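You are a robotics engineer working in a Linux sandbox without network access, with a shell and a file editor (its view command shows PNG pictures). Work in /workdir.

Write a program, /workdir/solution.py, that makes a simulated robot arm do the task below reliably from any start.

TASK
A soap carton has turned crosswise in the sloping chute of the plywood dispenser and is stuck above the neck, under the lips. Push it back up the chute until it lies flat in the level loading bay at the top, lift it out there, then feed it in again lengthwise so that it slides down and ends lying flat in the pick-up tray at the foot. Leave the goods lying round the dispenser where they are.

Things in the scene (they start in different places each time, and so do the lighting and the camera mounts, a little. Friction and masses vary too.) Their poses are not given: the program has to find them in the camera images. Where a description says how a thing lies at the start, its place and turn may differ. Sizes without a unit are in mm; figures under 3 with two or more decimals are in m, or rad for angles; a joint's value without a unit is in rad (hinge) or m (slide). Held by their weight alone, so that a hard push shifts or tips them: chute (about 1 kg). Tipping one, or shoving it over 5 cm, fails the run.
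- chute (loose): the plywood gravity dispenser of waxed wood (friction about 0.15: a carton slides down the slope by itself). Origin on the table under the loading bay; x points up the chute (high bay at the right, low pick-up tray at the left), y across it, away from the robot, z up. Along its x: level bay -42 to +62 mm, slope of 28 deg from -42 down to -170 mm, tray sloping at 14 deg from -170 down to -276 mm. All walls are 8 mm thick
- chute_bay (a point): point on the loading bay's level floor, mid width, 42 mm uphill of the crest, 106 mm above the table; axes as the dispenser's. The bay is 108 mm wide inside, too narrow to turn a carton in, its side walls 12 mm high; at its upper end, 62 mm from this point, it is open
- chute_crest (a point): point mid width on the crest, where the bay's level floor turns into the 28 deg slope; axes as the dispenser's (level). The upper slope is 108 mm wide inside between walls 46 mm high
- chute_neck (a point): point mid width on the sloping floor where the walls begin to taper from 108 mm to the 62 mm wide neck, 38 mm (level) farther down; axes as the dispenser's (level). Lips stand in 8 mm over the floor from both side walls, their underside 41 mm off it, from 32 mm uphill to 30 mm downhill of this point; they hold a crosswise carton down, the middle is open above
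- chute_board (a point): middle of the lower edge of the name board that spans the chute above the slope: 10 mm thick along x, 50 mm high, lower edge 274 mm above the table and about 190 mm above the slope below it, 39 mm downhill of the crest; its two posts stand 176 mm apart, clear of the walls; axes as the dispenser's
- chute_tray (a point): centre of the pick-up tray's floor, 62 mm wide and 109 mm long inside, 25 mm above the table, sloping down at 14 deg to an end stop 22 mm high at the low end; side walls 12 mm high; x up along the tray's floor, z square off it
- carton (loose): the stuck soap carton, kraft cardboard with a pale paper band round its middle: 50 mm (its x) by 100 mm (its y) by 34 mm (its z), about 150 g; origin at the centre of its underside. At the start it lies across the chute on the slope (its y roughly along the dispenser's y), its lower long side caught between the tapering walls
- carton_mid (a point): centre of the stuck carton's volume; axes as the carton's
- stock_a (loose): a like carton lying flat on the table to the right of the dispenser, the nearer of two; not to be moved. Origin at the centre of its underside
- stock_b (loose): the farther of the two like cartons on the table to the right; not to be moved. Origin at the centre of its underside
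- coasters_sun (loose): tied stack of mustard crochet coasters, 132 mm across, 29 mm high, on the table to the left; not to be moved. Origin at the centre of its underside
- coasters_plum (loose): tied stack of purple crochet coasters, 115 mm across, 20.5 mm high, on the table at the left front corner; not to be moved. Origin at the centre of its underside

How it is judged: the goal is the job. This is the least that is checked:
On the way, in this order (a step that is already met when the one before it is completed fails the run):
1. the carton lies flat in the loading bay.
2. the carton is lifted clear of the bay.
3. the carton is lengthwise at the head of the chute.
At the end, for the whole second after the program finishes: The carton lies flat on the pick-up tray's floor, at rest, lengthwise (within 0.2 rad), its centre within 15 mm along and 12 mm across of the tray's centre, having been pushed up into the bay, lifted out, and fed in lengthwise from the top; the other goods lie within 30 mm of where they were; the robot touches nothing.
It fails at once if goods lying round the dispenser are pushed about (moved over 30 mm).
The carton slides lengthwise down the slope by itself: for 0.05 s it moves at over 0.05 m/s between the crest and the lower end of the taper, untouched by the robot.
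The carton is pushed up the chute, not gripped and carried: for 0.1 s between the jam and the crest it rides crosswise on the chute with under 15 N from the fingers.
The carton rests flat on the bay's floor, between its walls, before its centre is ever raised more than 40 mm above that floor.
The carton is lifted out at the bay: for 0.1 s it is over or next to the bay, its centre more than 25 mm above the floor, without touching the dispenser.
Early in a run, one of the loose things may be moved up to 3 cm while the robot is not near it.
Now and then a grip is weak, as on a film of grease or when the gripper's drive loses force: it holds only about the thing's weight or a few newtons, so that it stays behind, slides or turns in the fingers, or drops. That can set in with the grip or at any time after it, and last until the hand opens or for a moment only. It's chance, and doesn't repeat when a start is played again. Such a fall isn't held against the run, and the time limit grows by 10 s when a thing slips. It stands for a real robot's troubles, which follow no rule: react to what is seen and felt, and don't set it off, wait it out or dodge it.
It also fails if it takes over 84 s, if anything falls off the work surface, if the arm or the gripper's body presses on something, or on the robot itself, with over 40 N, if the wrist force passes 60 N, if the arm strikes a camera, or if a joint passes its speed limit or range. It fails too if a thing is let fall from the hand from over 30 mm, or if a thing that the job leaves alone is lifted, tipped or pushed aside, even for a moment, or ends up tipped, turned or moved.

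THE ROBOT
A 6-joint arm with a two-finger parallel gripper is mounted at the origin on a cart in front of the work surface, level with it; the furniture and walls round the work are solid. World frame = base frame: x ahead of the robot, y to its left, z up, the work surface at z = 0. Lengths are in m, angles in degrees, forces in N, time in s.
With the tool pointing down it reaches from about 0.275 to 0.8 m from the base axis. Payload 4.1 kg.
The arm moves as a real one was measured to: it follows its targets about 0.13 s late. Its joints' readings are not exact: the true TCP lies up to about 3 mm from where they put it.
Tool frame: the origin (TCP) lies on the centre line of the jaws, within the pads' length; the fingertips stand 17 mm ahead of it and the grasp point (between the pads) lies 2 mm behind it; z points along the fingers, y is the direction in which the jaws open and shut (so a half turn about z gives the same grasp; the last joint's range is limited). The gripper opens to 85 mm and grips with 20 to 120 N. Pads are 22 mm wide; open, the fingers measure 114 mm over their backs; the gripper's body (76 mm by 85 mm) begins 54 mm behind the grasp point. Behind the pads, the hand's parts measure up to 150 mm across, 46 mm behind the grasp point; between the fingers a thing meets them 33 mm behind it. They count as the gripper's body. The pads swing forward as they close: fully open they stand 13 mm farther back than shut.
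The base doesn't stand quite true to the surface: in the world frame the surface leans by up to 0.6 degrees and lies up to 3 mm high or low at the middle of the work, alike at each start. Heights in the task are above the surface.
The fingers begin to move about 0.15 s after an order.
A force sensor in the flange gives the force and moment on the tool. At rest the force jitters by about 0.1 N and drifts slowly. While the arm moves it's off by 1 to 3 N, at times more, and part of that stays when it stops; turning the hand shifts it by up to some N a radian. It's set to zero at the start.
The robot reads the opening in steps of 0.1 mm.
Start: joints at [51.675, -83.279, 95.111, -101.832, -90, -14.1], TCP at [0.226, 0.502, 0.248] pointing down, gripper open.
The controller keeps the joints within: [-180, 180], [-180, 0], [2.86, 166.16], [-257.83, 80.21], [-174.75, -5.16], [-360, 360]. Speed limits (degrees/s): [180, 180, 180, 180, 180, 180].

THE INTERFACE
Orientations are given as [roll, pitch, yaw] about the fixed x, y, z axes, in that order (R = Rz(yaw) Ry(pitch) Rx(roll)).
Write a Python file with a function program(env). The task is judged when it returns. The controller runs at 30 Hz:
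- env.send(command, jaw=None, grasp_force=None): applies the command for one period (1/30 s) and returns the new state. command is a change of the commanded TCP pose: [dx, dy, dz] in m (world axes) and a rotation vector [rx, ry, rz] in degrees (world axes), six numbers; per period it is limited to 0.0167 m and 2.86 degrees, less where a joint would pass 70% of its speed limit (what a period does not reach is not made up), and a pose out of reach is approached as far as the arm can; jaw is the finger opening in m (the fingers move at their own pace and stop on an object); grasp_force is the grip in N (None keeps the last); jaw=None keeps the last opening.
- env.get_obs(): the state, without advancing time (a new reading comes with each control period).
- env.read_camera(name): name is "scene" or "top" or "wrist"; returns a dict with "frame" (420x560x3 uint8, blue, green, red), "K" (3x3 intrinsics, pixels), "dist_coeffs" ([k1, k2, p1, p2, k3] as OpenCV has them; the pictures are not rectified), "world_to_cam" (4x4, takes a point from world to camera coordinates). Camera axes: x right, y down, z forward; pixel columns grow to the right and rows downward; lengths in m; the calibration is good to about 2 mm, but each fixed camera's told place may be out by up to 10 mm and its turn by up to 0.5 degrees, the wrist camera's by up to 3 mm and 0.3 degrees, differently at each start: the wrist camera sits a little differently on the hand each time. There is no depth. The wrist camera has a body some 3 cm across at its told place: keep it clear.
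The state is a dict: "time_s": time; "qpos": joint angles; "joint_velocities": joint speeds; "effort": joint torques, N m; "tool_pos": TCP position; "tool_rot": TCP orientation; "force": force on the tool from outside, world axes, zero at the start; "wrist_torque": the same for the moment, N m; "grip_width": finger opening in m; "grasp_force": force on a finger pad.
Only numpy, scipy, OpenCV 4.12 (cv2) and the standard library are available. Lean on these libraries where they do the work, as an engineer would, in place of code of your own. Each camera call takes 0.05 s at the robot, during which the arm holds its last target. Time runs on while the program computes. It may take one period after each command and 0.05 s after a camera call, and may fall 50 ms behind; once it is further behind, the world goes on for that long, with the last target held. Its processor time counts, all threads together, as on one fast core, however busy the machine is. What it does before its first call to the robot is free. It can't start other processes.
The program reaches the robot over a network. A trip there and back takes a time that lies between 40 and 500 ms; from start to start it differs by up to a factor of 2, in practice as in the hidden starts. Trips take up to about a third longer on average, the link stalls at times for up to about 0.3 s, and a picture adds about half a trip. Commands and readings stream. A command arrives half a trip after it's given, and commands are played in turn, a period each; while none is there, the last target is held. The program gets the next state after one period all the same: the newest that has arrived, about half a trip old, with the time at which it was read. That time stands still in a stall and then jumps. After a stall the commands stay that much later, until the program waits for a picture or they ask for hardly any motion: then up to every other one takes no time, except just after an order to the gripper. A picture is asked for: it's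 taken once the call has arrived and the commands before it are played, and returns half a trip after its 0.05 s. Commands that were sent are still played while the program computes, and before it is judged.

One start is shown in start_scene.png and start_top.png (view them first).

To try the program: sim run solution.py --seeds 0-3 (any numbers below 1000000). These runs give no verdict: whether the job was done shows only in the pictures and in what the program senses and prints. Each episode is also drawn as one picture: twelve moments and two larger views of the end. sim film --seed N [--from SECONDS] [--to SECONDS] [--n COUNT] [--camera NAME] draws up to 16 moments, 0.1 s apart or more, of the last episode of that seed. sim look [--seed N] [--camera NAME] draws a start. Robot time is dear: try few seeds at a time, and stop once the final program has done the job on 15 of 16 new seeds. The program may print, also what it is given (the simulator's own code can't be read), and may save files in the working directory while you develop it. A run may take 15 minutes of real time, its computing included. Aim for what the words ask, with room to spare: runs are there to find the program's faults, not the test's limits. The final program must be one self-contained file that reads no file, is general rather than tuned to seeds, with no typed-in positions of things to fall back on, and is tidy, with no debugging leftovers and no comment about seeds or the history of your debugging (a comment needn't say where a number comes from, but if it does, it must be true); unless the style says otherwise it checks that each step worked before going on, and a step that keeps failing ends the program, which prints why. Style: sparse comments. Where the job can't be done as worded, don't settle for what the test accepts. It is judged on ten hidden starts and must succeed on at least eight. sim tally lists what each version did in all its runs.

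View /workdir/start_scene.png

View /workdir/start_top.png

```bash
cd /workdir; ls -la; sim --help; sim run --help; sim film --help; sim look --help; nproc; python3 -c "import cv2,scipy,numpy;print(cv2.__version__,scipy.__version__,numpy.__version__)"
```

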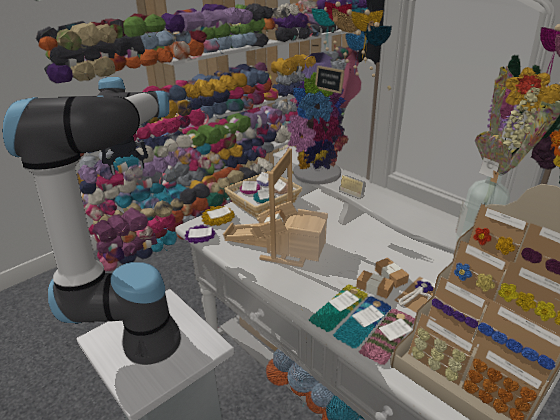

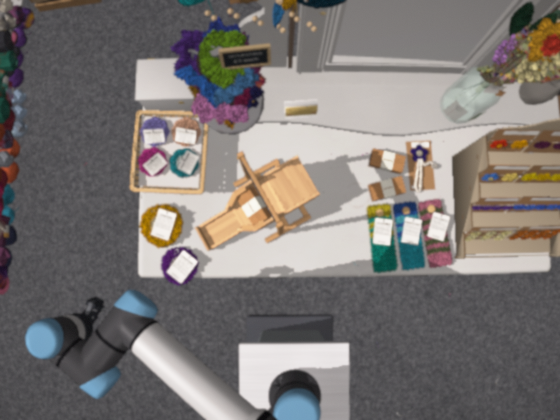

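```text
total 708
drwxr-xr-x  3 agent agent   4096 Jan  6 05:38 .
drwxr-xr-x 23 root  root    4096 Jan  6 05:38 ..
drwxr-xr-x  2 agent agent   4096 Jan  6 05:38 pics
-rw-r--r--  1 agent agent 404021 Jan  1  1970 start_scene.png
-rw-r--r--  1 agent agent 306928 Jan  1  1970 start_top.png
usage: sim [-h] {run,look,film,tally} ...

positional arguments:
  {run,look,film,tally}

options:
  -h, --help            show this help message and exit
usage: sim run [-h] [--seeds SEEDS] [--film] program

positional arguments:
  program

options:
  -h, --help     show this help message and exit
  --seeds SEEDS
  --film
usage: sim film [-h] [--seed SEED] [--from START] [--to STOP] [--n N]
                [--camera CAMERA]

options:
  -h, --help       show this help message and exit
  --seed SEED
  --from START
  --to STOP
  --n N
  --camera CAMERA
usage: sim look [-h] [--seed SEED] [--camera CAMERA]

options:
  -h, --help       show this help message and exit
  --seed SEED
  --camera CAMERA
4
4.12.0 1.16.1 2.3.5
```

```bash
cd /workdir; for s in 0 1 2 3 4 5; do sim look --seed $s --camera top; done; sim look --seed 0 --camera wrist; ls -la pics
```

```text
picture: /workdir/pics/look_1.png
picture: /workdir/pics/look_2.png
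picture: /workdir/pics/look_3.png
picture: /workdir/pics/look_4.png
picture: /workdir/pics/look_5.png
picture: /workdir/pics/look_6.png
picture: /workdir/pics/look_7.png
total 2168
drwxr-xr-x 2 agent agent   4096 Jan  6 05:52 .
drwxr-xr-x 3 agent agent   4096 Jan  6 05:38 ..
-rw-r--r-- 1 agent agent 302238 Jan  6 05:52 look_1.png
-rw-r--r-- 1 agent agent 304214 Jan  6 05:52 look_2.png
-rw-r--r-- 1 agent agent 311706 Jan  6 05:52 look_3.png
-rw-r--r-- 1 agent agent 304186 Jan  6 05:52 look_4.png
-rw-r--r-- 1 agent agent 305235 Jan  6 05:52 look_5.png
-rw-r--r-- 1 agent agent 307625 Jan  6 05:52 look_6.png
-rw-r--r-- 1 agent agent 359596 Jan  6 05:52 look_7.png
```

```bash
cd /workdir; python3 -c "
import cv2,numpy as np
im=[cv2.resize(cv2.imread(f'pics/look_{i}.png')[100:300,130:430],None,fx=2.2,fy=2.2,interpolation=cv2.INTER_CUBIC) for i in range(1,7)]
cv2.imwrite('m.png',np.vstack([np.hstack(im[i:i+2]) for i in (0,2,4)]))"
```

View /workdir/m.png

View /workdir/pics/look_7.png

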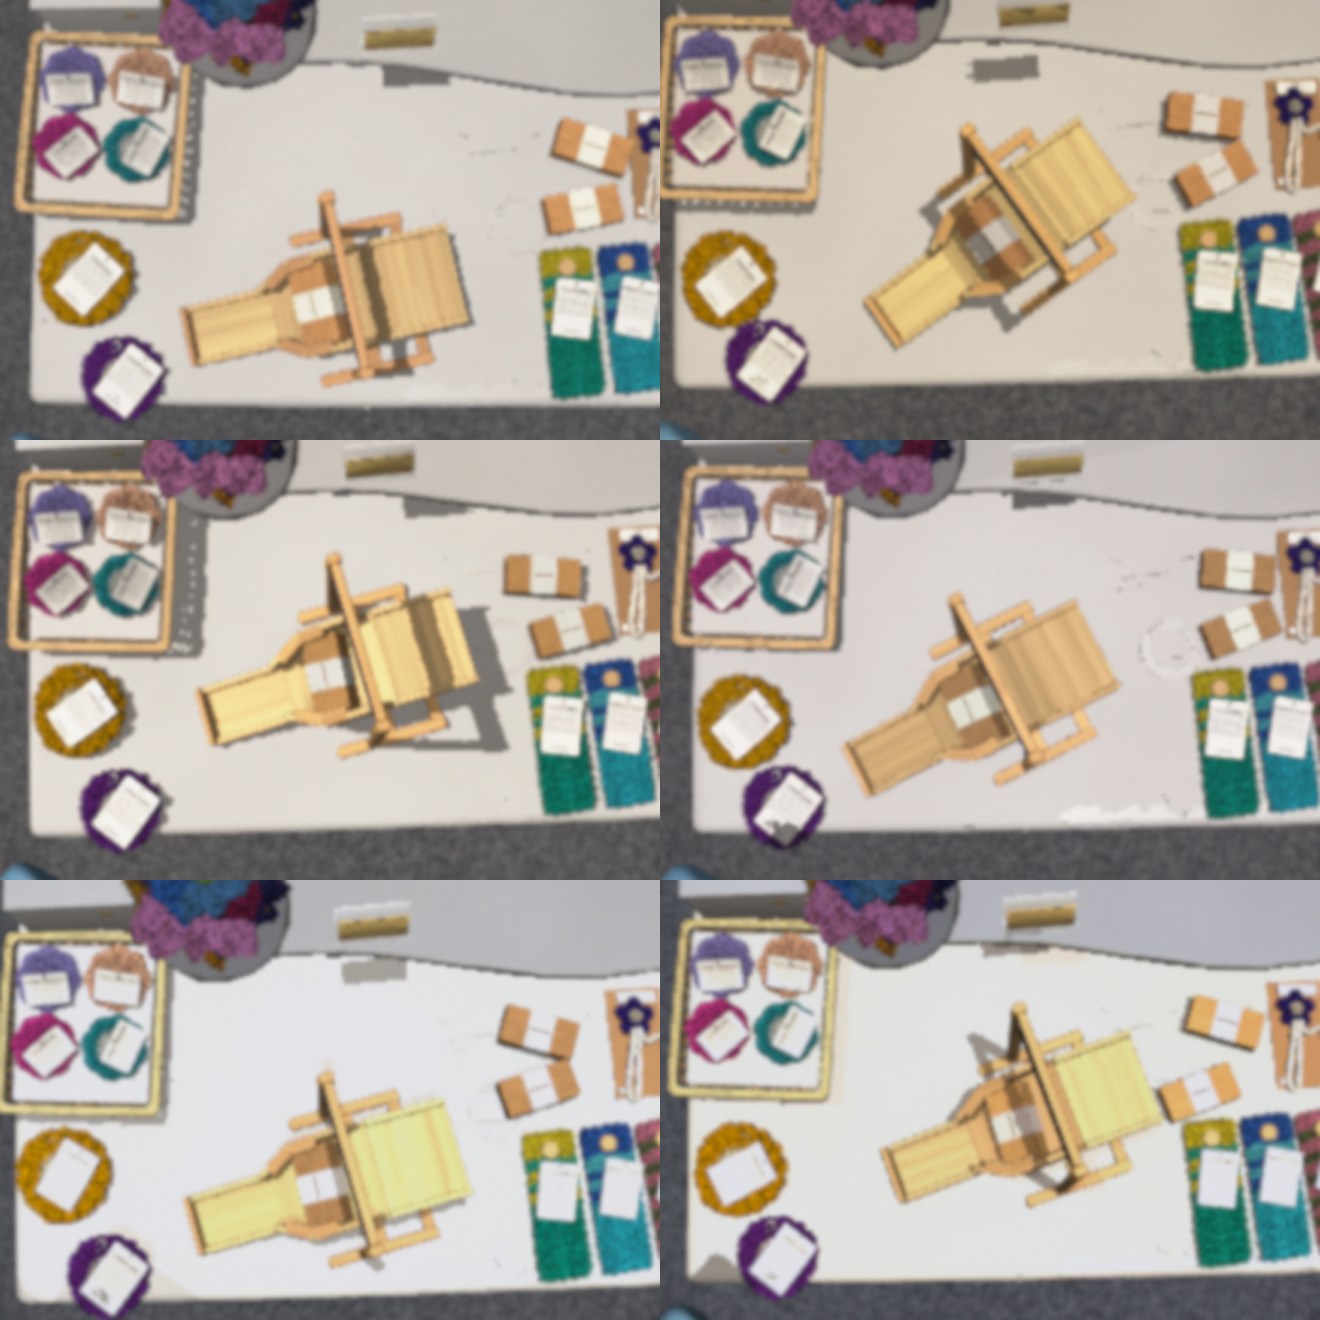

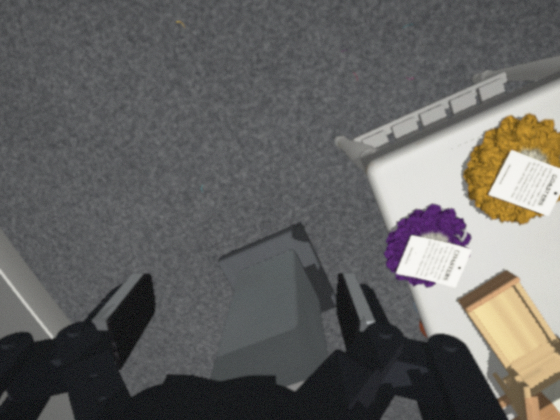

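```bash
cd /workdir; mkdir -p d; cat > p0.py <<'E'
import numpy as np, pickle, time
def program(env):
    np.set_printoptions(precision=4,suppress=True)
    o=env.get_obs(); print(o)
    D={'o':o}
    for n in ('scene','top','wrist'):
        c=env.read_camera(n); D[n]=c
        print(n,{k:v for k,v in c.items() if k!='frame'}, env.get_obs()['time_s'])
        print(np.linalg.inv(c['world_to_cam']))
    for i in range(30):
        o=env.send([0,0,0.003 if i<10 else 0,0,0,0]); print(i,o['time_s'],o['tool_pos'],o['force'])
    pickle.dump(D,open('/workdir/d/p0.pkl','wb'))
E
time sim run p0.py --seeds 0; ls d
```

```text
seed 0: ran (2.84 s)
  peaks (forces smoothed over 0.04 s; joint_speed as a share of its limit): {'wrist_N': 0.77, 'joint_speed': 0.07}
  printed:
    {'time_s': 0.0, 'qpos': array([  51.6748,  -83.2794,   95.1115, -101.8316,  -90.0002,  -14.1009]), 'joint_velocities': array([ 0.0899, -0.0447, -0.1906, -0.0556, -0.1742, -0.0052]), 'effort': array([  0.2105, -27.8597, -22.7043,  -2.5244,   0.0163,   0.0014]), 'tool_pos': array([0.2257, 0.5016, 0.2483]), 'tool_rot': array([179.9999,   0.0005,  65.7758]), 'force': array([0., 0., 0.]), 'wrist_torque': array([-0.    , -0.0006,  0.0004]), 'grasp_force': 0.0, 'grip_width': 0.085396}
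    scene {'K': array([[432.3901,   0.    , 279.6642],
           [  0.    , 432.3901, 206.7543],
           [  0.    ,   0.    ,   1.    ]]), 'dist_coeffs': array([-0.0851,  0.    ,  0.    ,  0.    ,  0.    ]), 'world_to_cam': array([[ 0.7355, -0.6772, -0.0216, -0.3513],
           [-0.361 , -0.3647, -0.8583,  0.3496],
           [ 0.5734,  0.6391, -0.5127,  1.133 ],
           [ 0.    ,  0.    ,  0.    ,  1.    ]])} 0.1333
    [[ 0.7355 -0.361   0.5734 -0.265 ]
     [-0.6772 -0.3647  0.6391 -0.8345]
     [-0.0216 -0.8583 -0.5127  0.8733]
     [ 0.      0.      0.      1.    ]]
    top {'K': array([[524.3025,   0.    , 277.6055],
           [  0.    , 524.3025, 208.8889],
           [  0.    ,   0.    ,   1.    ]]), 'dist_coeffs': array([-0.1939,  0.    ,  0.    ,  0.    ,  0.    ]), 'world_to_cam': array([[-0.0002, -0.9999,  0.0104,  0.0666],
           [-0.9928, -0.001 , -0.1201,  0.5605],
           [ 0.1201, -0.0103, -0.9927,  1.459 ],
           [ 0.    ,  0.    ,  0.    ,  1.    ]])} 0.2917
    [[-0.0002 -0.9928  0.1201  0.3812]
     [-0.9999 -0.001  -0.0103  0.0823]
     [ 0.0104 -0.1201 -0.9927  1.515 ]
     [ 0.      0.      0.      1.    ]]
    wrist {'K': array([[318.421 ,   0.    , 282.2194],
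           [  0.    , 318.421 , 208.6136],
           [  0.    ,   0.    ,   1.    ]]), 'dist_coeffs': array([-0.0565,  0.    ,  0.    ,  0.    ,  0.    ]), 'world_to_cam': array([[ 0.9115, -0.4113,  0.0003, -0.0197],
           [-0.3906, -0.8655,  0.3135,  0.4805],
           [-0.1286, -0.2859, -0.9496,  0.5526],
           [ 0.    ,  0.    ,  0.    ,  1.    ]])} 0.4583
    [[ 0.9115 -0.3906 -0.1286  0.2767]
     [-0.4113 -0.8655 -0.2859  0.5657]
     [ 0.0003  0.3135 -0.9496  0.3741]
     [ 0.      0.      0.      1.    ]]
    0 0.5 [0.2257 0.5016 0.2483] [ 0.0026 -0.163   0.013 ]
    1 0.5333 [0.2257 0.5016 0.2483] [-0.1772  0.2387  0.1198]
    2 0.5583 [0.2257 0.5016 0.2483] [-0.4337 -0.1507  0.1315]
    3 0.6 [0.2256 0.5015 0.2485] [-0.1635 -0.3852 -0.8862]
    4 0.625 [0.2256 0.5015 0.249 ] [-0.4406 -0.1242 -1.2858]
    5 0.6583 [0.2256 0.5015 0.2505] [-0.5094  0.4357 -0.712 ]
    6 0.6917 [0.2256 0.5015 0.2525] [-1.4279  0.6781 -1.1147]
    7 0.7333 [0.2256 0.5015 0.2557] [-0.484   0.1246 -1.4452]
    8 0.7667 [0.2256 0.5015 0.2584] [-1.8964  0.0572  0.5452]
    9 0.8 [0.2257 0.5016 0.2613] [-0.7707  0.6471 -0.932 ]
    10 0.825 [0.2257 0.5016 0.2635] [-0.9116 -0.0899 -0.374 ]
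    11 0.8667 [0.2257 0.5016 0.2672] [-0.4385 -0.6462 -1.3101]
    12 0.9 [0.2257 0.5016 0.2701] [-0.5561 -0.0894 -1.0634]
    13 0.9333 [0.2257 0.5016 0.2729] [-0.4087 -0.2067 -1.2276]
    14 0.9667 [0.2257 0.5017 0.2751] [-0.7991 -0.3701 -0.5016]
    15 0.9917 [0.2258 0.5017 0.2762] [ 0.3924  0.7547 -0.268 ]
    16 1.025 [0.2257 0.5017 0.2771] [ 1.3394  0.7861 -0.5071]
    17 1.0667 [0.2257 0.5016 0.2777] [-0.0521  0.6533 -0.2824]
    18 1.1 [0.2257 0.5016 0.278 ] [-0.1194  0.1024 -0.6768]
    19 1.125 [0.2257 0.5016 0.2781] [-0.2211  0.1806 -0.7754]
    20 1.1583 [0.2257 0.5016 0.2782] [-0.0496 -0.2089 -0.9072]
    21 1.2 [0.2257 0.5016 0.2782] [ 0.2597  0.5104 -1.0044]
    22 1.2333 [0.2257 0.5016 0.2783] [-0.0133 -0.0728 -1.1105]
    23 1.2667 [0.2257 0.5016 0.2783] [ 0.3726  0.3065 -1.059 ]
    24 1.3 [0.2257 0.5016 0.2783] [ 0.208  -0.0693 -0.5947]
    25 1.325 [0.2256 0.5016 0.2783] [ 0.0918 -0.0187 -0.7013]
    26 1.3667 [0.2257 0.5016 0.2783] [-0.2235  0.6112 -0.4023]
    27 1.3917 [0.2257 0.5016 0.2783] [-0.3776 -0.044  -0.6162]
    28 1.425 [0.2257 0.5016 0.2783] [ 0.1087  0.4279 -0.6653]
    29 1.4583 [0.2257 0.5016 0.2783] [ 0.008   0.0078 -1.0771]
seed 0 drawn, picture: /workdir/pics/film_1_0.png
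1 run
p0.pkl

real	0m18.692s
user	0m0.020s
sys	0m0.010s
```

```bash
cd /workdir; cat > p1.py <<'E'
import numpy as np, pickle, cv2
from scipy.spatial.transform import Rotation as Rot
def program(env):
    o=env.get_obs()
    P=[o['tool_pos'].copy(),Rot.from_euler('xyz',o['tool_rot'],degrees=True)]
    def move(p,R):
        d=p-P[0]; r=(R*P[1].inv()).as_rotvec(degrees=True)
        n=int(max(np.linalg.norm(d)/.2,np.linalg.norm(r)/50,.3)*30)
        s=np.diff((1-np.cos(np.linspace(0,np.pi,n+1)))/2)
        for k in s: env.send(np.r_[d*k,r*k])
        for k in range(12): o=env.send(np.zeros(6))
        P[:]=p,R
        print(o['time_s'],o['tool_pos']-p,o['qpos'],o['force'])
    c=env.read_camera('top'); D=[(c,o)]
    T=np.linalg.inv(c['world_to_cam'])
    r=T[:3,:3]@np.r_[cv2.undistortPoints(np.array([[[317.,229.]]]),c['K'],c['dist_coeffs']).ravel(),1]
    org=T[:3,3]+r*(.106-T[2,3])/r[2]; org[2]=0; print(org)
    C=Rot.from_euler('z',-77,degrees=True)
    def go(p,yaw,lean=0):
        move(org+C.apply(p),C*Rot.from_euler('y',lean,degrees=True)*Rot.from_euler('xyz',[180,0,yaw],degrees=True))
        D.append((env.read_camera('wrist'),env.get_obs()))
    move(P[0]+[0,0,.12],P[1])
    go([-.10,-.0,.38],180)
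    go([-.2,0,.2],180)
    go([-.21,0,.15],180,-40)
    go([-.2,0,.38],180)
    go([-.1,0,.38],90)
    go([.03,0,.38],90)
    go([.03,0,.21],90)
    go([.03,0,.21],0)
    go([.03,0,.38],0)
    go([-.1,-.2,.38],90)
    D.append((env.read_camera('scene'),env.get_obs()))
    pickle.dump(D,open('/workdir/d/p1.pkl','wb'))
E
sim run p1.py --seeds 0; python3 -c "
import pickle,cv2,numpy as np
D=pickle.load(open('d/p1.pkl','rb'))
im=[d[0]['frame'] for d in D]
cv2.imwrite('m.png',np.vstack([np.hstack(im[i:i+3]) for i in (0,3,6,9)]))"
```

View /workdir/m.png

```text
seed 0: ran (21.53 s)
  peaks (forces smoothed over 0.04 s; joint_speed as a share of its limit): {'wrist_N': 1.62, 'joint_speed': 0.45}
  printed:
    [ 0.49712007 -0.038771    0.        ]
    1.125 [ 1.37155721e-05  1.73512524e-05 -9.15679735e-05] [ 51.67483436 -84.149853    78.46794514 -84.32586564 -90.00021046
     -14.10026216] [ 0.01123315  0.23410041 -0.80283881]
    4.0583 [-8.36435336e-06  2.38088269e-05 -8.74781298e-06] [  -9.22347459  -94.01962398   86.77422889  -82.75344027  -89.99883536
     -112.21836784] [-4.51900678  0.36429406  0.05490854]
    5.65 [-5.68074509e-06 -1.81183095e-05  3.63463213e-05] [   2.77632429  -91.36637103  110.95671477 -109.58574136  -89.99952291
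     -100.226132  ] [-4.31357051 -0.55128702  0.11804494]
    6.9917 [-2.87571304e-05  4.36335909e-05 -3.63951033e-05] [  23.57881755  -78.57176509  112.34075162 -115.01531861 -129.15752128
      -76.31110282] [-3.69565678 -1.58552275 -3.3022073 ]
    8.7083 [ 3.16890107e-05 -3.50675237e-05 -5.62202873e-05] [   2.78319979  -94.00862319   86.77354134  -82.7733792   -90.01602409
     -100.21169347] [-4.00391722 -0.66493949 -0.71619846]
    11.0917 [-6.89927290e-06  1.73367155e-05 -2.88147288e-06] [ -9.22347459 -94.01962398  86.77354134 -82.75344027 -90.00021046
     -22.25253485] [ 3.84853968 -2.28798824 -0.84962694]
    12.325 [-1.70485851e-05  7.27760922e-05 -2.75993219e-05] [-22.96002313 -89.80563399  82.7163126  -82.90813887 -90.00021046
     -35.95126818] [ 3.12889093 -1.75483214 -0.37524059]
    13.7417 [-1.03266001e-05  9.35126342e-06  6.80537735e-05] [ -22.96689863  -87.6171644   105.61995669 -107.99612725  -89.99952291
      -35.96639427] [ 4.3963273  -3.59749538 -0.09464259]
    16.0917 [-7.49702157e-07  1.95094488e-06 -2.09591581e-06] [ -22.96689863  -87.6157893   105.63095748 -108.01469109  -90.00021046
       54.01869011] [  0.81770966 -10.07544212   0.33273085]
    17.5083 [ 2.92368777e-05 -4.36452997e-06 -1.86600162e-04] [-22.96621108 -89.81044684  82.74862742 -82.95145448 -90.00021046
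      54.03312864] [  0.96202026 -12.28230596  -1.30296873]
    19.8583 [ 3.62750097e-05 -7.82605363e-06 -5.62302161e-06] [ -25.78241323 -122.55635993  105.46938338  -72.91254636  -89.99952291
      -38.76884543] [ 4.21030478 -3.09867452  0.37102146]
seed 0 drawn, picture: /workdir/pics/film_2_0.png
1 run
```

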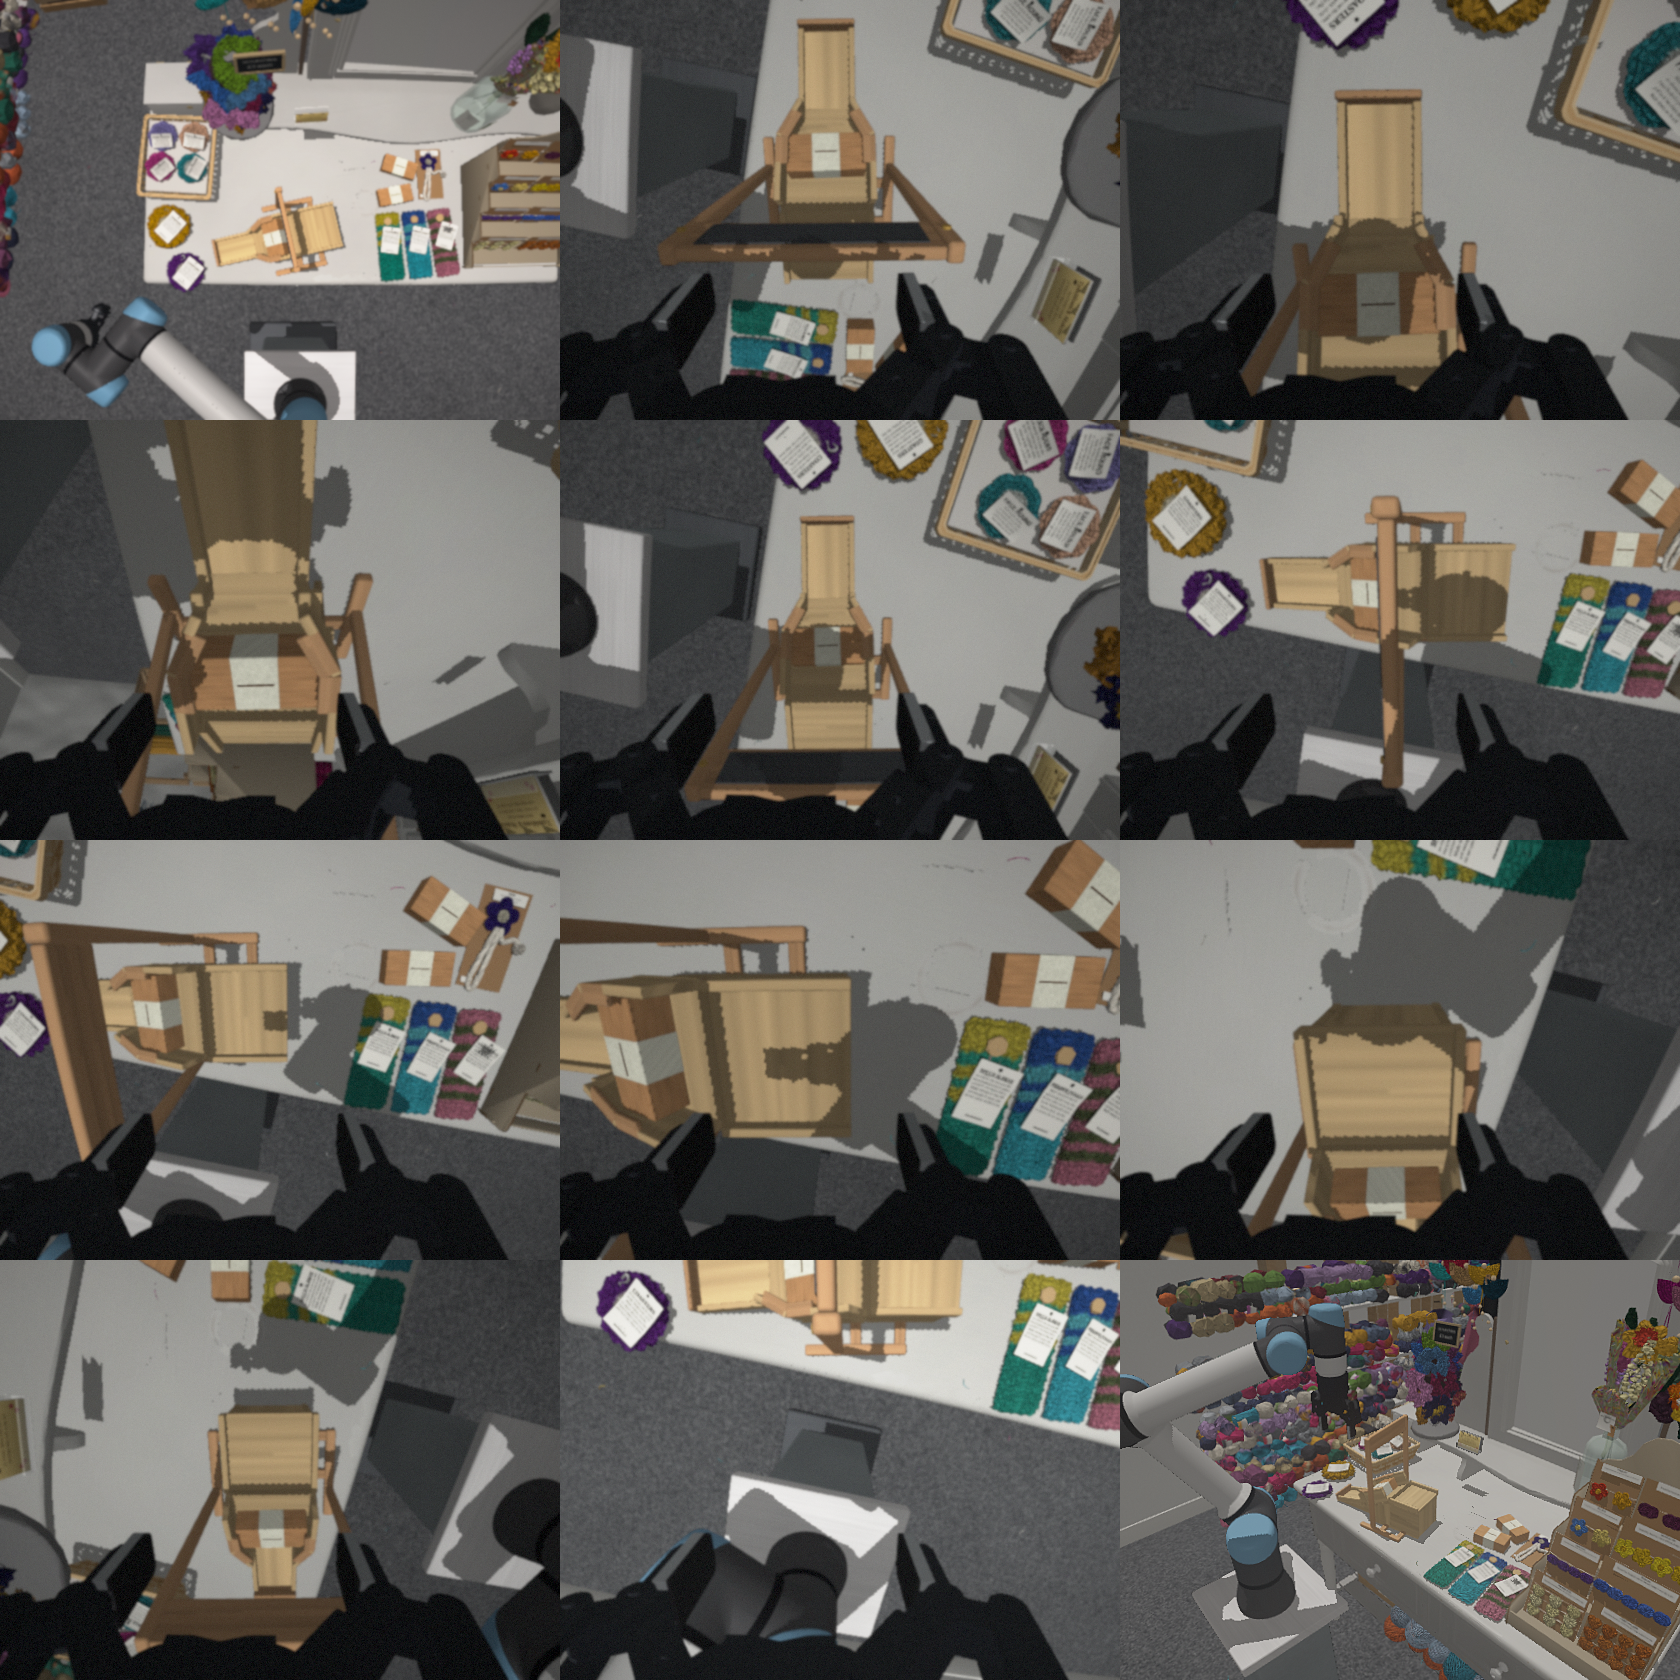

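```bash
cd /workdir; python3 -c "
import pickle,cv2,numpy as np
D=pickle.load(open('d/p1.pkl','rb'))
rows=[]
for f in [D[i][0]['frame'] for i in (4,2,7)]+[cv2.imread('pics/look_2.png')]:
  L=np.log(cv2.GaussianBlur(f.astype('f4'),(0,0),.8)+4)
  a=L[...,2]-L[...,0]; b=L[...,2]-L[...,1]
  g=lambda x:cv2.applyColorMap(np.clip(x*255,0,255).astype('u1'),cv2.COLORMAP_TURBO)
  rows.append(np.hstack([f,g(a),g(b*2)]))
cv2.imwrite('m.png',np.vstack(rows))
z=lambda i,x,y,w,h:cv2.resize(D[i][0]['frame'][y:y+h,x:x+w],(840,720),interpolation=cv2.INTER_CUBIC)
cv2.imwrite('m2.png',np.vstack([np.hstack([z(3,110,90,280,240),z(7,0,70,315,270)]),np.hstack([z(11,200,145,175,150),z(1,90,0,350,300)])]))"
```

View /workdir/m.png

View /workdir/m2.png

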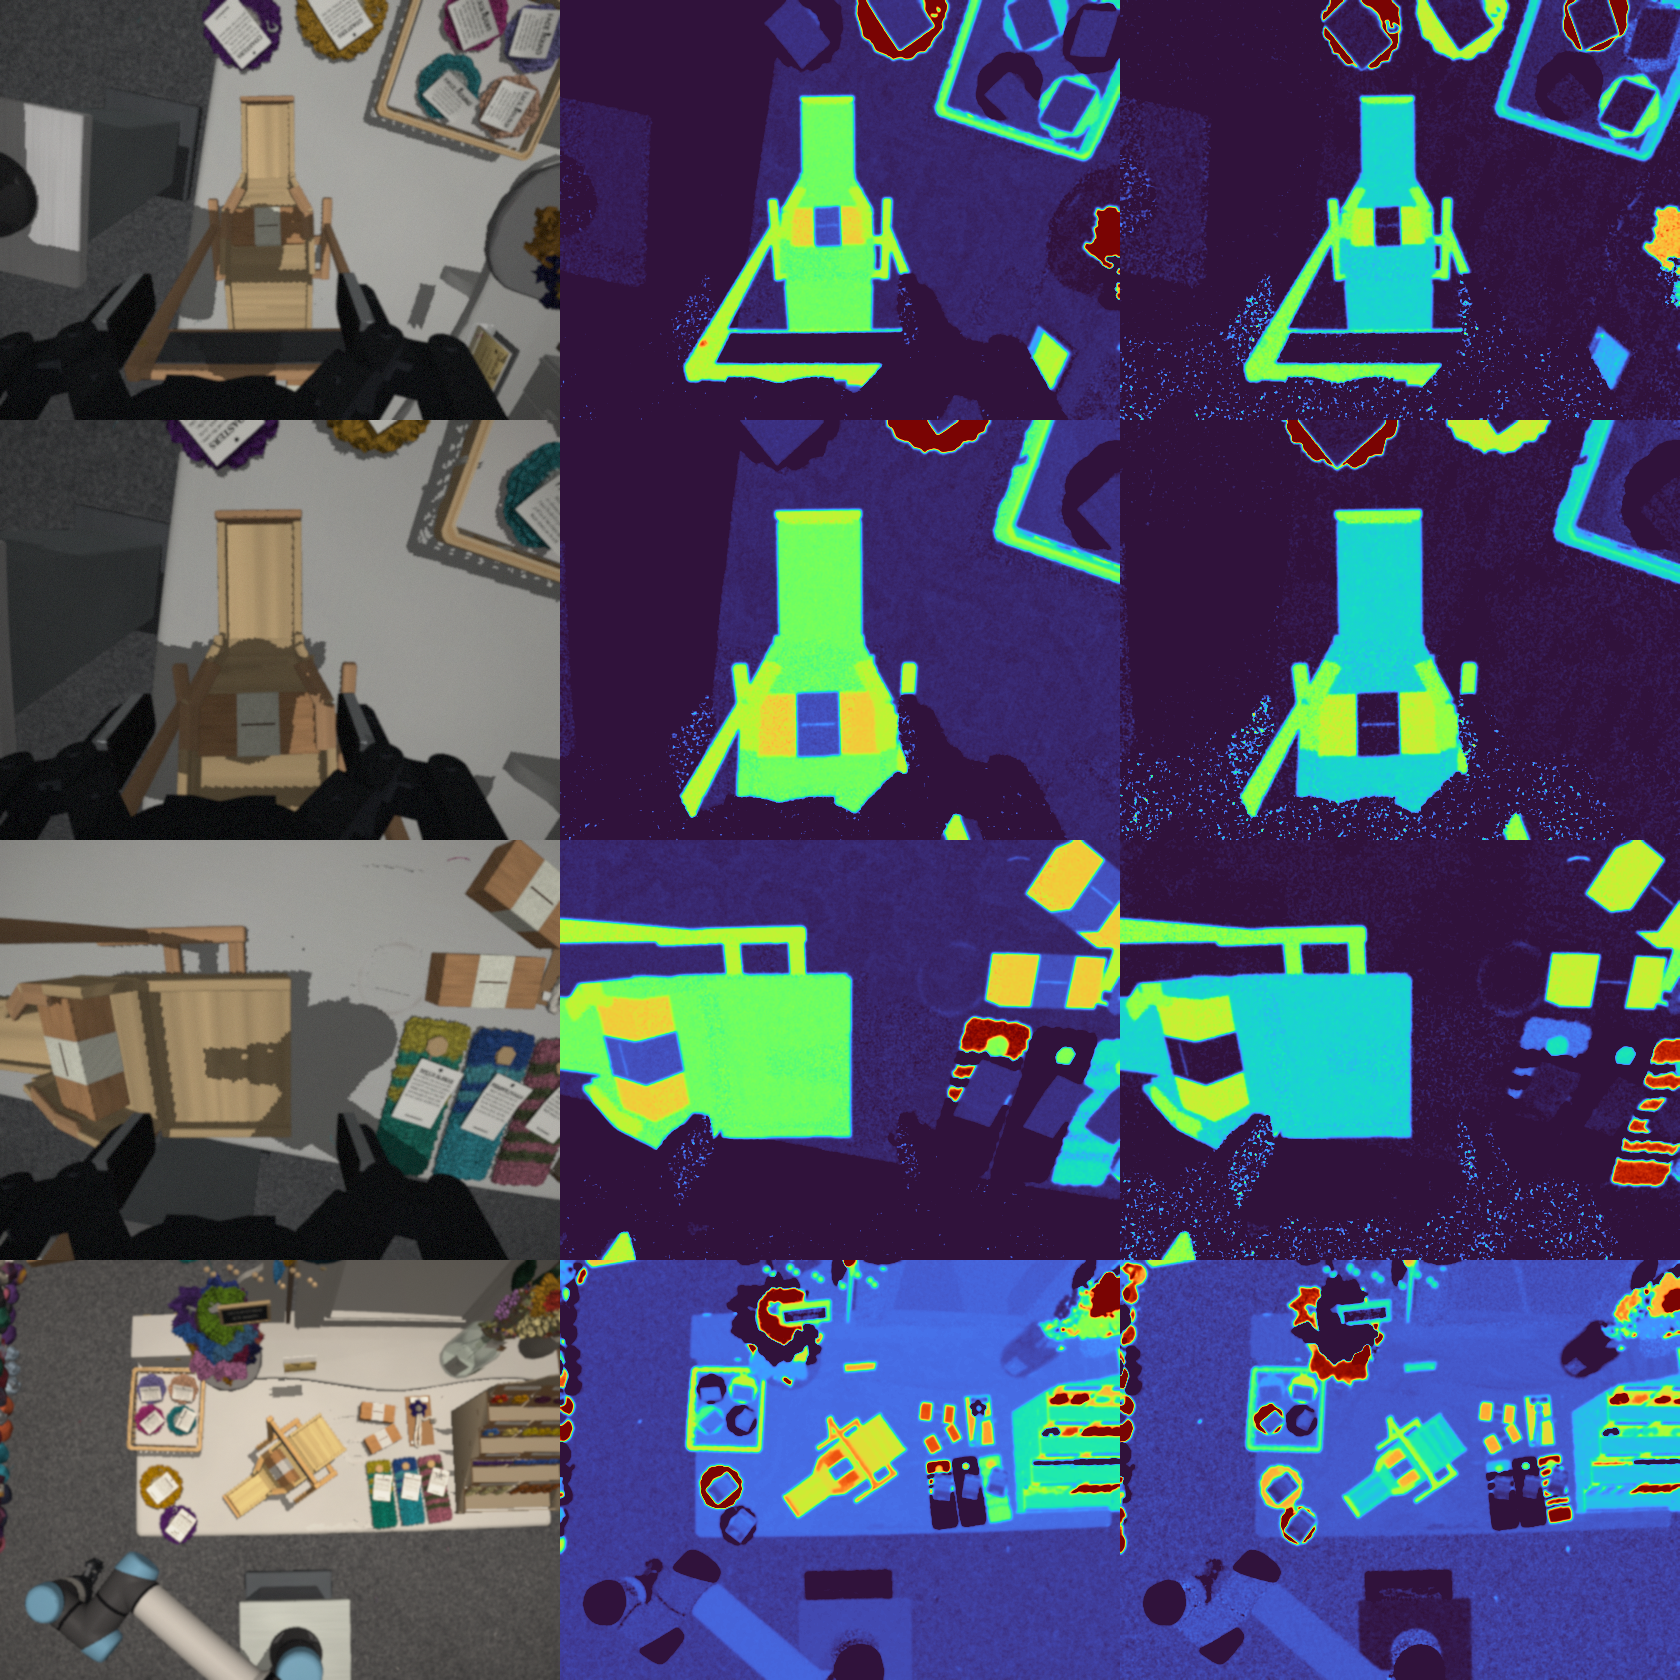

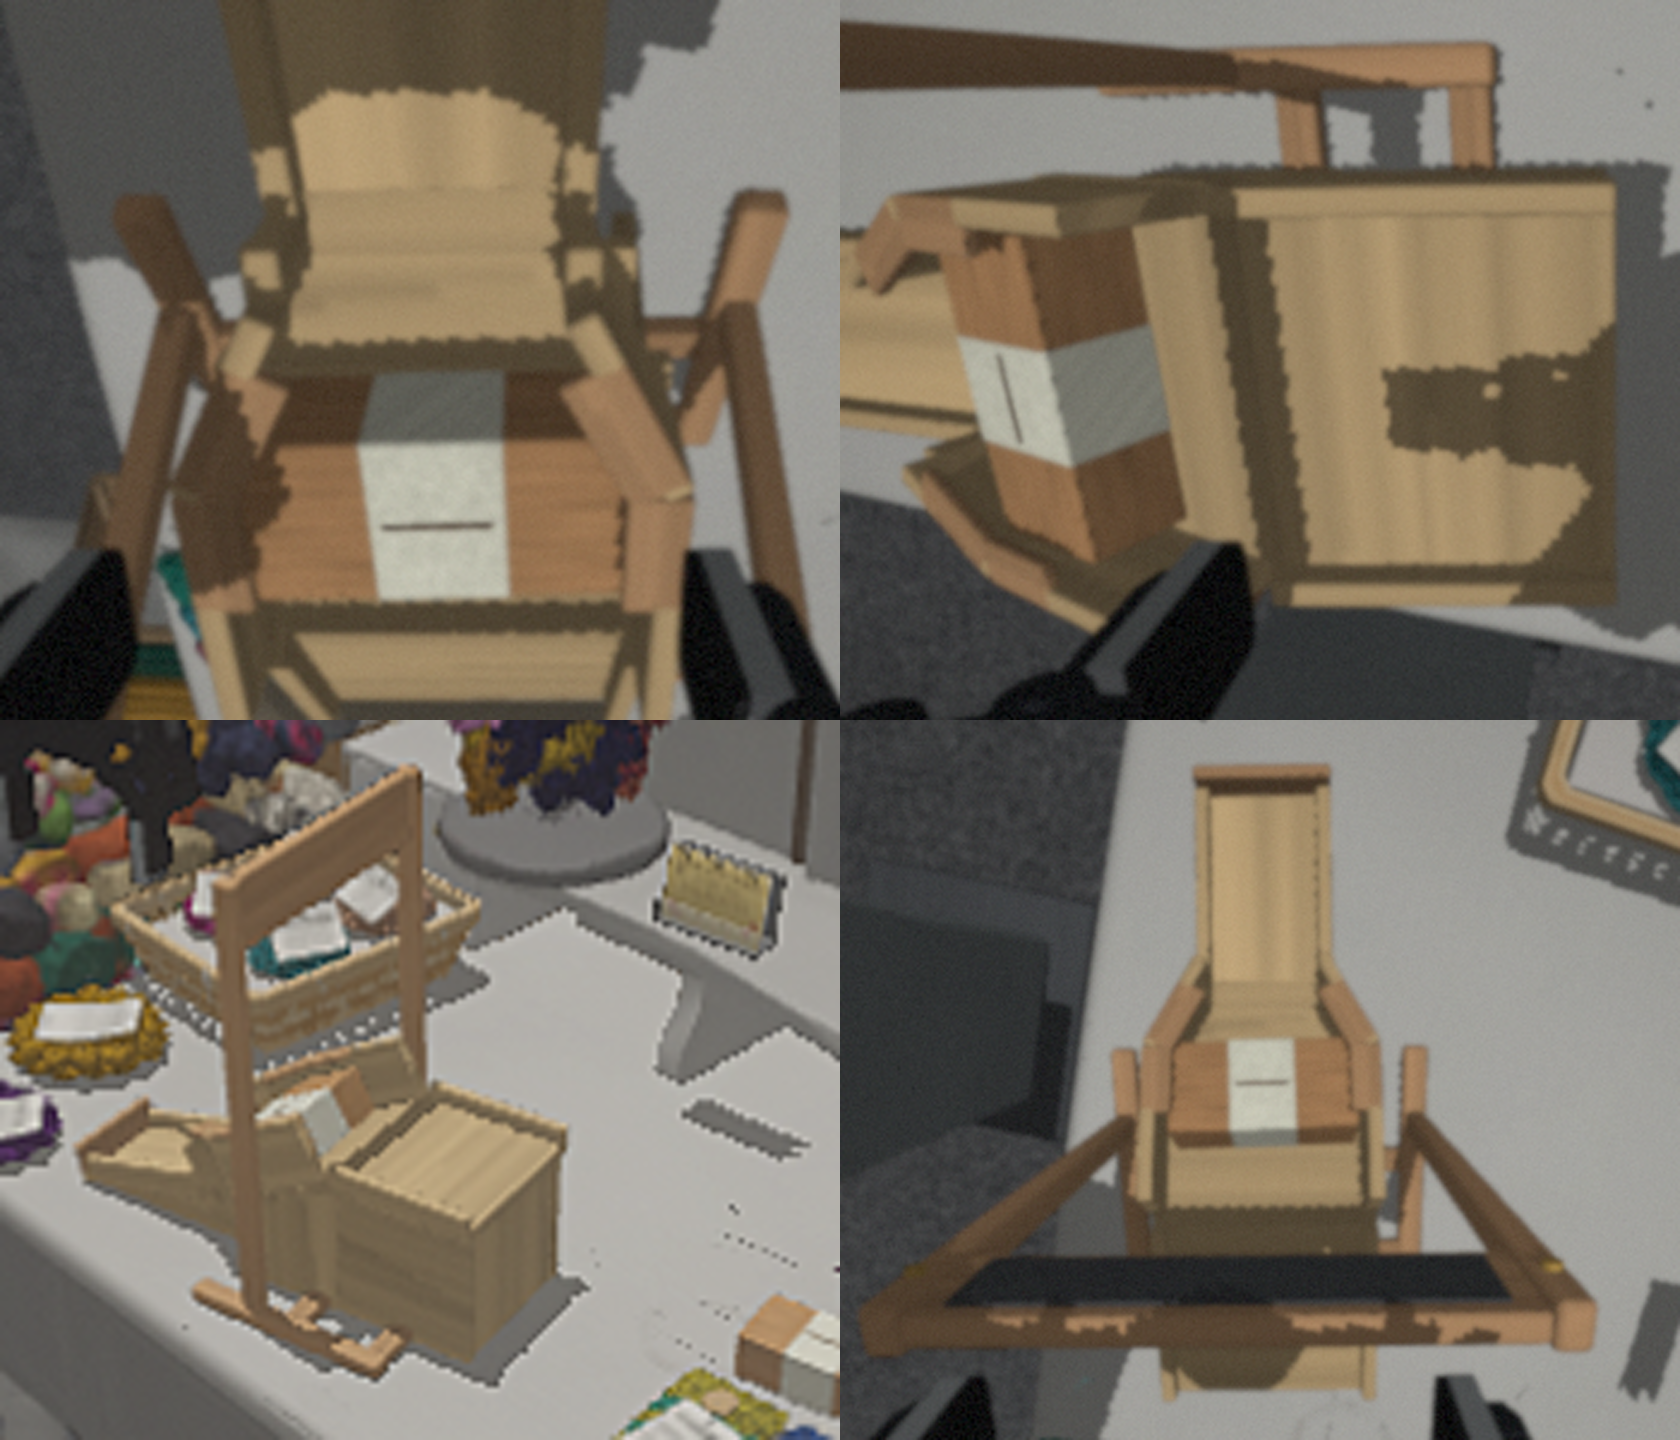

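```bash
cd /workdir; cat > fitmodel.py <<'E'
import pickle,cv2,numpy as np
from scipy.optimize import least_squares
from scipy.spatial.transform import Rotation as Rot
from scipy.ndimage import map_coordinates
np.set_printoptions(precision=2,suppress=True,linewidth=150)
D=pickle.load(open('d/p1.pkl','rb'))
def box(x,y,z): return np.array([(a,b,c) for a in x for b in y for c in z],float)
fz=lambda x:np.interp(x,[-300,-170,-42],[37.94-130*np.tan(np.radians(14)),37.94,106])
def ab(x,y,h,a): a=np.radians(a); return (x-h*np.sin(a),y,fz(x)+h*np.cos(a))
G0=dict(px=6,py=6,pz=328,f0=-150,f1=-10,fw=6,fh=10,c1=-65,c2=-16,cw=6,bx=62,by=62,ty=39,sx=-284,pc=88,bias=0)
def model(g):
    S=[]
    for x0,w0,x1,w1,h,a in [(g['bx'],g['by'],-42,g['by'],12,0),(-42,62,-132,62,46,28),(-132,62,-170,39,46,28),(-170,g['ty'],-276,g['ty'],12,14)]:
        S.append([(x,s*w,z) for x,w in((x0,w0),(x1,w1)) for s in(-1,1) for z in (0,fz(x))])
        for s in(-1,1): S.append([ab(x,s*(w-t),k,a) for x,w in((x0,w0),(x1,w1)) for t in(0,8) for k in(0,h)])
    S.append([ab(x,y,h,14) for x in(-276,g['sx']) for y in(-g['ty'],g['ty']) for h in(-8,22)])
    S.append(box((-86,-76),(-88,88),(274,324)))
    for s in(-1,1):
        c=s*g['pc']
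        S.append(box((-81-g['px'],-81+g['px']),(c-g['py'],c+g['py']),(0,g['pz'])))
        S.append(box((g['f0'],g['f1']),(c-g['fw'],c+g['fw']),(0,g['fh'])))
    for c in('c1','c2'): S.append(box((g[c]-g['cw'],g[c]+g['cw']),(-88,88),(0,g['fh'])))
    return np.array(S)/1000
V=[]
for c,o in D[1:11]:
    f=cv2.undistort(c['frame'],c['K'],c['dist_coeffs'])
    L=np.log(cv2.GaussianBlur(f.astype('f4'),(0,0),.7)+6)
    V.append((c['K'],c['world_to_cam'],L[...,2]-L[...,0],f))
hand=np.zeros((420,560),'u1'); cv2.fillPoly(hand,[np.array([(0,315),(70,305),(125,258),(170,258),(170,360),(320,360),(320,258),(365,258),(410,315),(470,315),(540,420),(0,420)])],1)
def proj(v,p,X):
    W=Rot.from_euler('xyz',[p[4],p[5],0],degrees=True).apply(Rot.from_euler('z',p[3],degrees=True).apply(X))+p[:3]/1000
    C=Rot.from_rotvec(p[9:12],degrees=True).apply(W@v[1][:3,:3].T+v[1][:3,3])+p[6:9]/1000
    return C[:,:2]/np.maximum(C[:,2:],.01)*v[0][0,0]*(1+p[12]/100)+v[0][:2,2]
p=np.r_[497,-38,0,-77,np.zeros(9),list(G0.values())]
for R in(14,10,6,4,3,3):
    S=model(dict(zip(G0,p[13:]))); M=[];ims=[]
    for v in V:
        U=proj(v,p,S.reshape(-1,3)).reshape(-1,8,2); mask=np.zeros((420,560),'u1'); E=[]
        for k,u in enumerate(U):
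            h=cv2.convexHull(u.astype('f4'),returnPoints=False).ravel(); cv2.fillConvexPoly(mask,np.round(u[h]*16).astype('i4'),1,shift=4)
            for a,b in zip(h,np.roll(h,-1)):
                d=u[b]-u[a]; n=np.array([d[1],-d[0]])/np.linalg.norm(d); m=int(np.linalg.norm(S[k,a]-S[k,b])/.004)
                for t in (np.arange(m)+.5)/max(m,1): E.append((k*8+a,k*8+b,t,*n))
        E=np.array(E); F=S.reshape(-1,3); a,b,t,n=E[:,0].astype(int),E[:,1].astype(int),E[:,2:3],E[:,3:]
        u=proj(v,p,F[a]*(1-t)+F[b]*t)
        ok=np.all([map_coordinates(mask|hand,(u+k*n).T[::-1],order=0,cval=1)==0 for k in(2,4)],0)
        a,b,t,n,u=a[ok],b[ok],t[ok],n[ok],u[ok]
        s=np.arange(-R,R+.1,.125); q=u[:,None]+s[None,:,None]*n[:,None]
        sm=lambda q:map_coordinates(v[2],[q[...,1],q[...,0]],order=3,mode='nearest')
        g=sm(q-n[:,None])-sm(q+n[:,None]); j=g.argmax(1); ok=g.max(1)>.12
        tg=q[np.arange(len(j)),j]; M.append((a[ok],b[ok],t[ok],n[ok],tg[ok]))
        im=v[3].copy()
        for x in u: cv2.circle(im,tuple(np.round(x).astype(int)),0,(0,0,255))
        ims.append(im)
    def res(p):
        F=model(dict(zip(G0,p[13:]))).reshape(-1,3)
        return np.concatenate([((proj(v,p,F[a]*(1-t)+F[b]*t)-tg)*n).sum(1)+p[-1] for v,(a,b,t,n,tg) in zip(V,M)]+[(p[13:]-list(G0.values()))*.1,p[4:13]*.3])
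    p=least_squares(res,p,loss='cauchy',f_scale=R/5,max_nfev=15).x
    print(R,np.median(abs(res(p))),p[:13])
print({k:round(float(x),1) for k,x in zip(G0,p[13:])})
cv2.imwrite('m.png',np.vstack([np.hstack(ims[i:i+3]) for i in (0,3,6)]))
E
python3 fitmodel.py
```

View /workdir/m.png

```text
14 0.816670615828637 [494.52 -36.05   1.87 -76.79  -1.2   -0.3    2.37   2.61   5.47  -0.22  -0.06  -0.23   1.84]
10 0.6483525784730169 [494.3  -35.03   2.49 -76.76  -1.07  -0.32   2.82   1.95   5.52  -0.22  -0.1   -0.25   1.48]
6 0.5470726715470478 [494.24 -34.45   2.07 -76.78  -0.93  -0.32   2.75   1.64   4.81  -0.25  -0.1   -0.29   1.21]
4 0.4743006747846962 [494.24 -34.04   2.04 -76.78  -0.83  -0.32   2.75   1.43   4.58  -0.26  -0.11  -0.29   1.05]
3 0.4107638352192934 [494.21 -33.85   1.92 -76.78  -0.77  -0.32   2.77   1.27   4.11  -0.27  -0.11  -0.29   0.91]
3 0.42104309617026425 [494.24 -33.82   1.86 -76.78  -0.77  -0.32   2.72   1.31   4.    -0.26  -0.11  -0.29   0.87]
{'px': 7.7, 'py': 5.7, 'pz': 323.1, 'f0': -131.3, 'f1': 19.6, 'fw': 8.9, 'fh': 8.3, 'c1': -55.8, 'c2': 9.0, 'cw': 9.0, 'bx': 61.7, 'by': 62.3, 'ty': 40.1, 'sx': -284.9, 'pc': 94.1, 'bias': -1.4}
```

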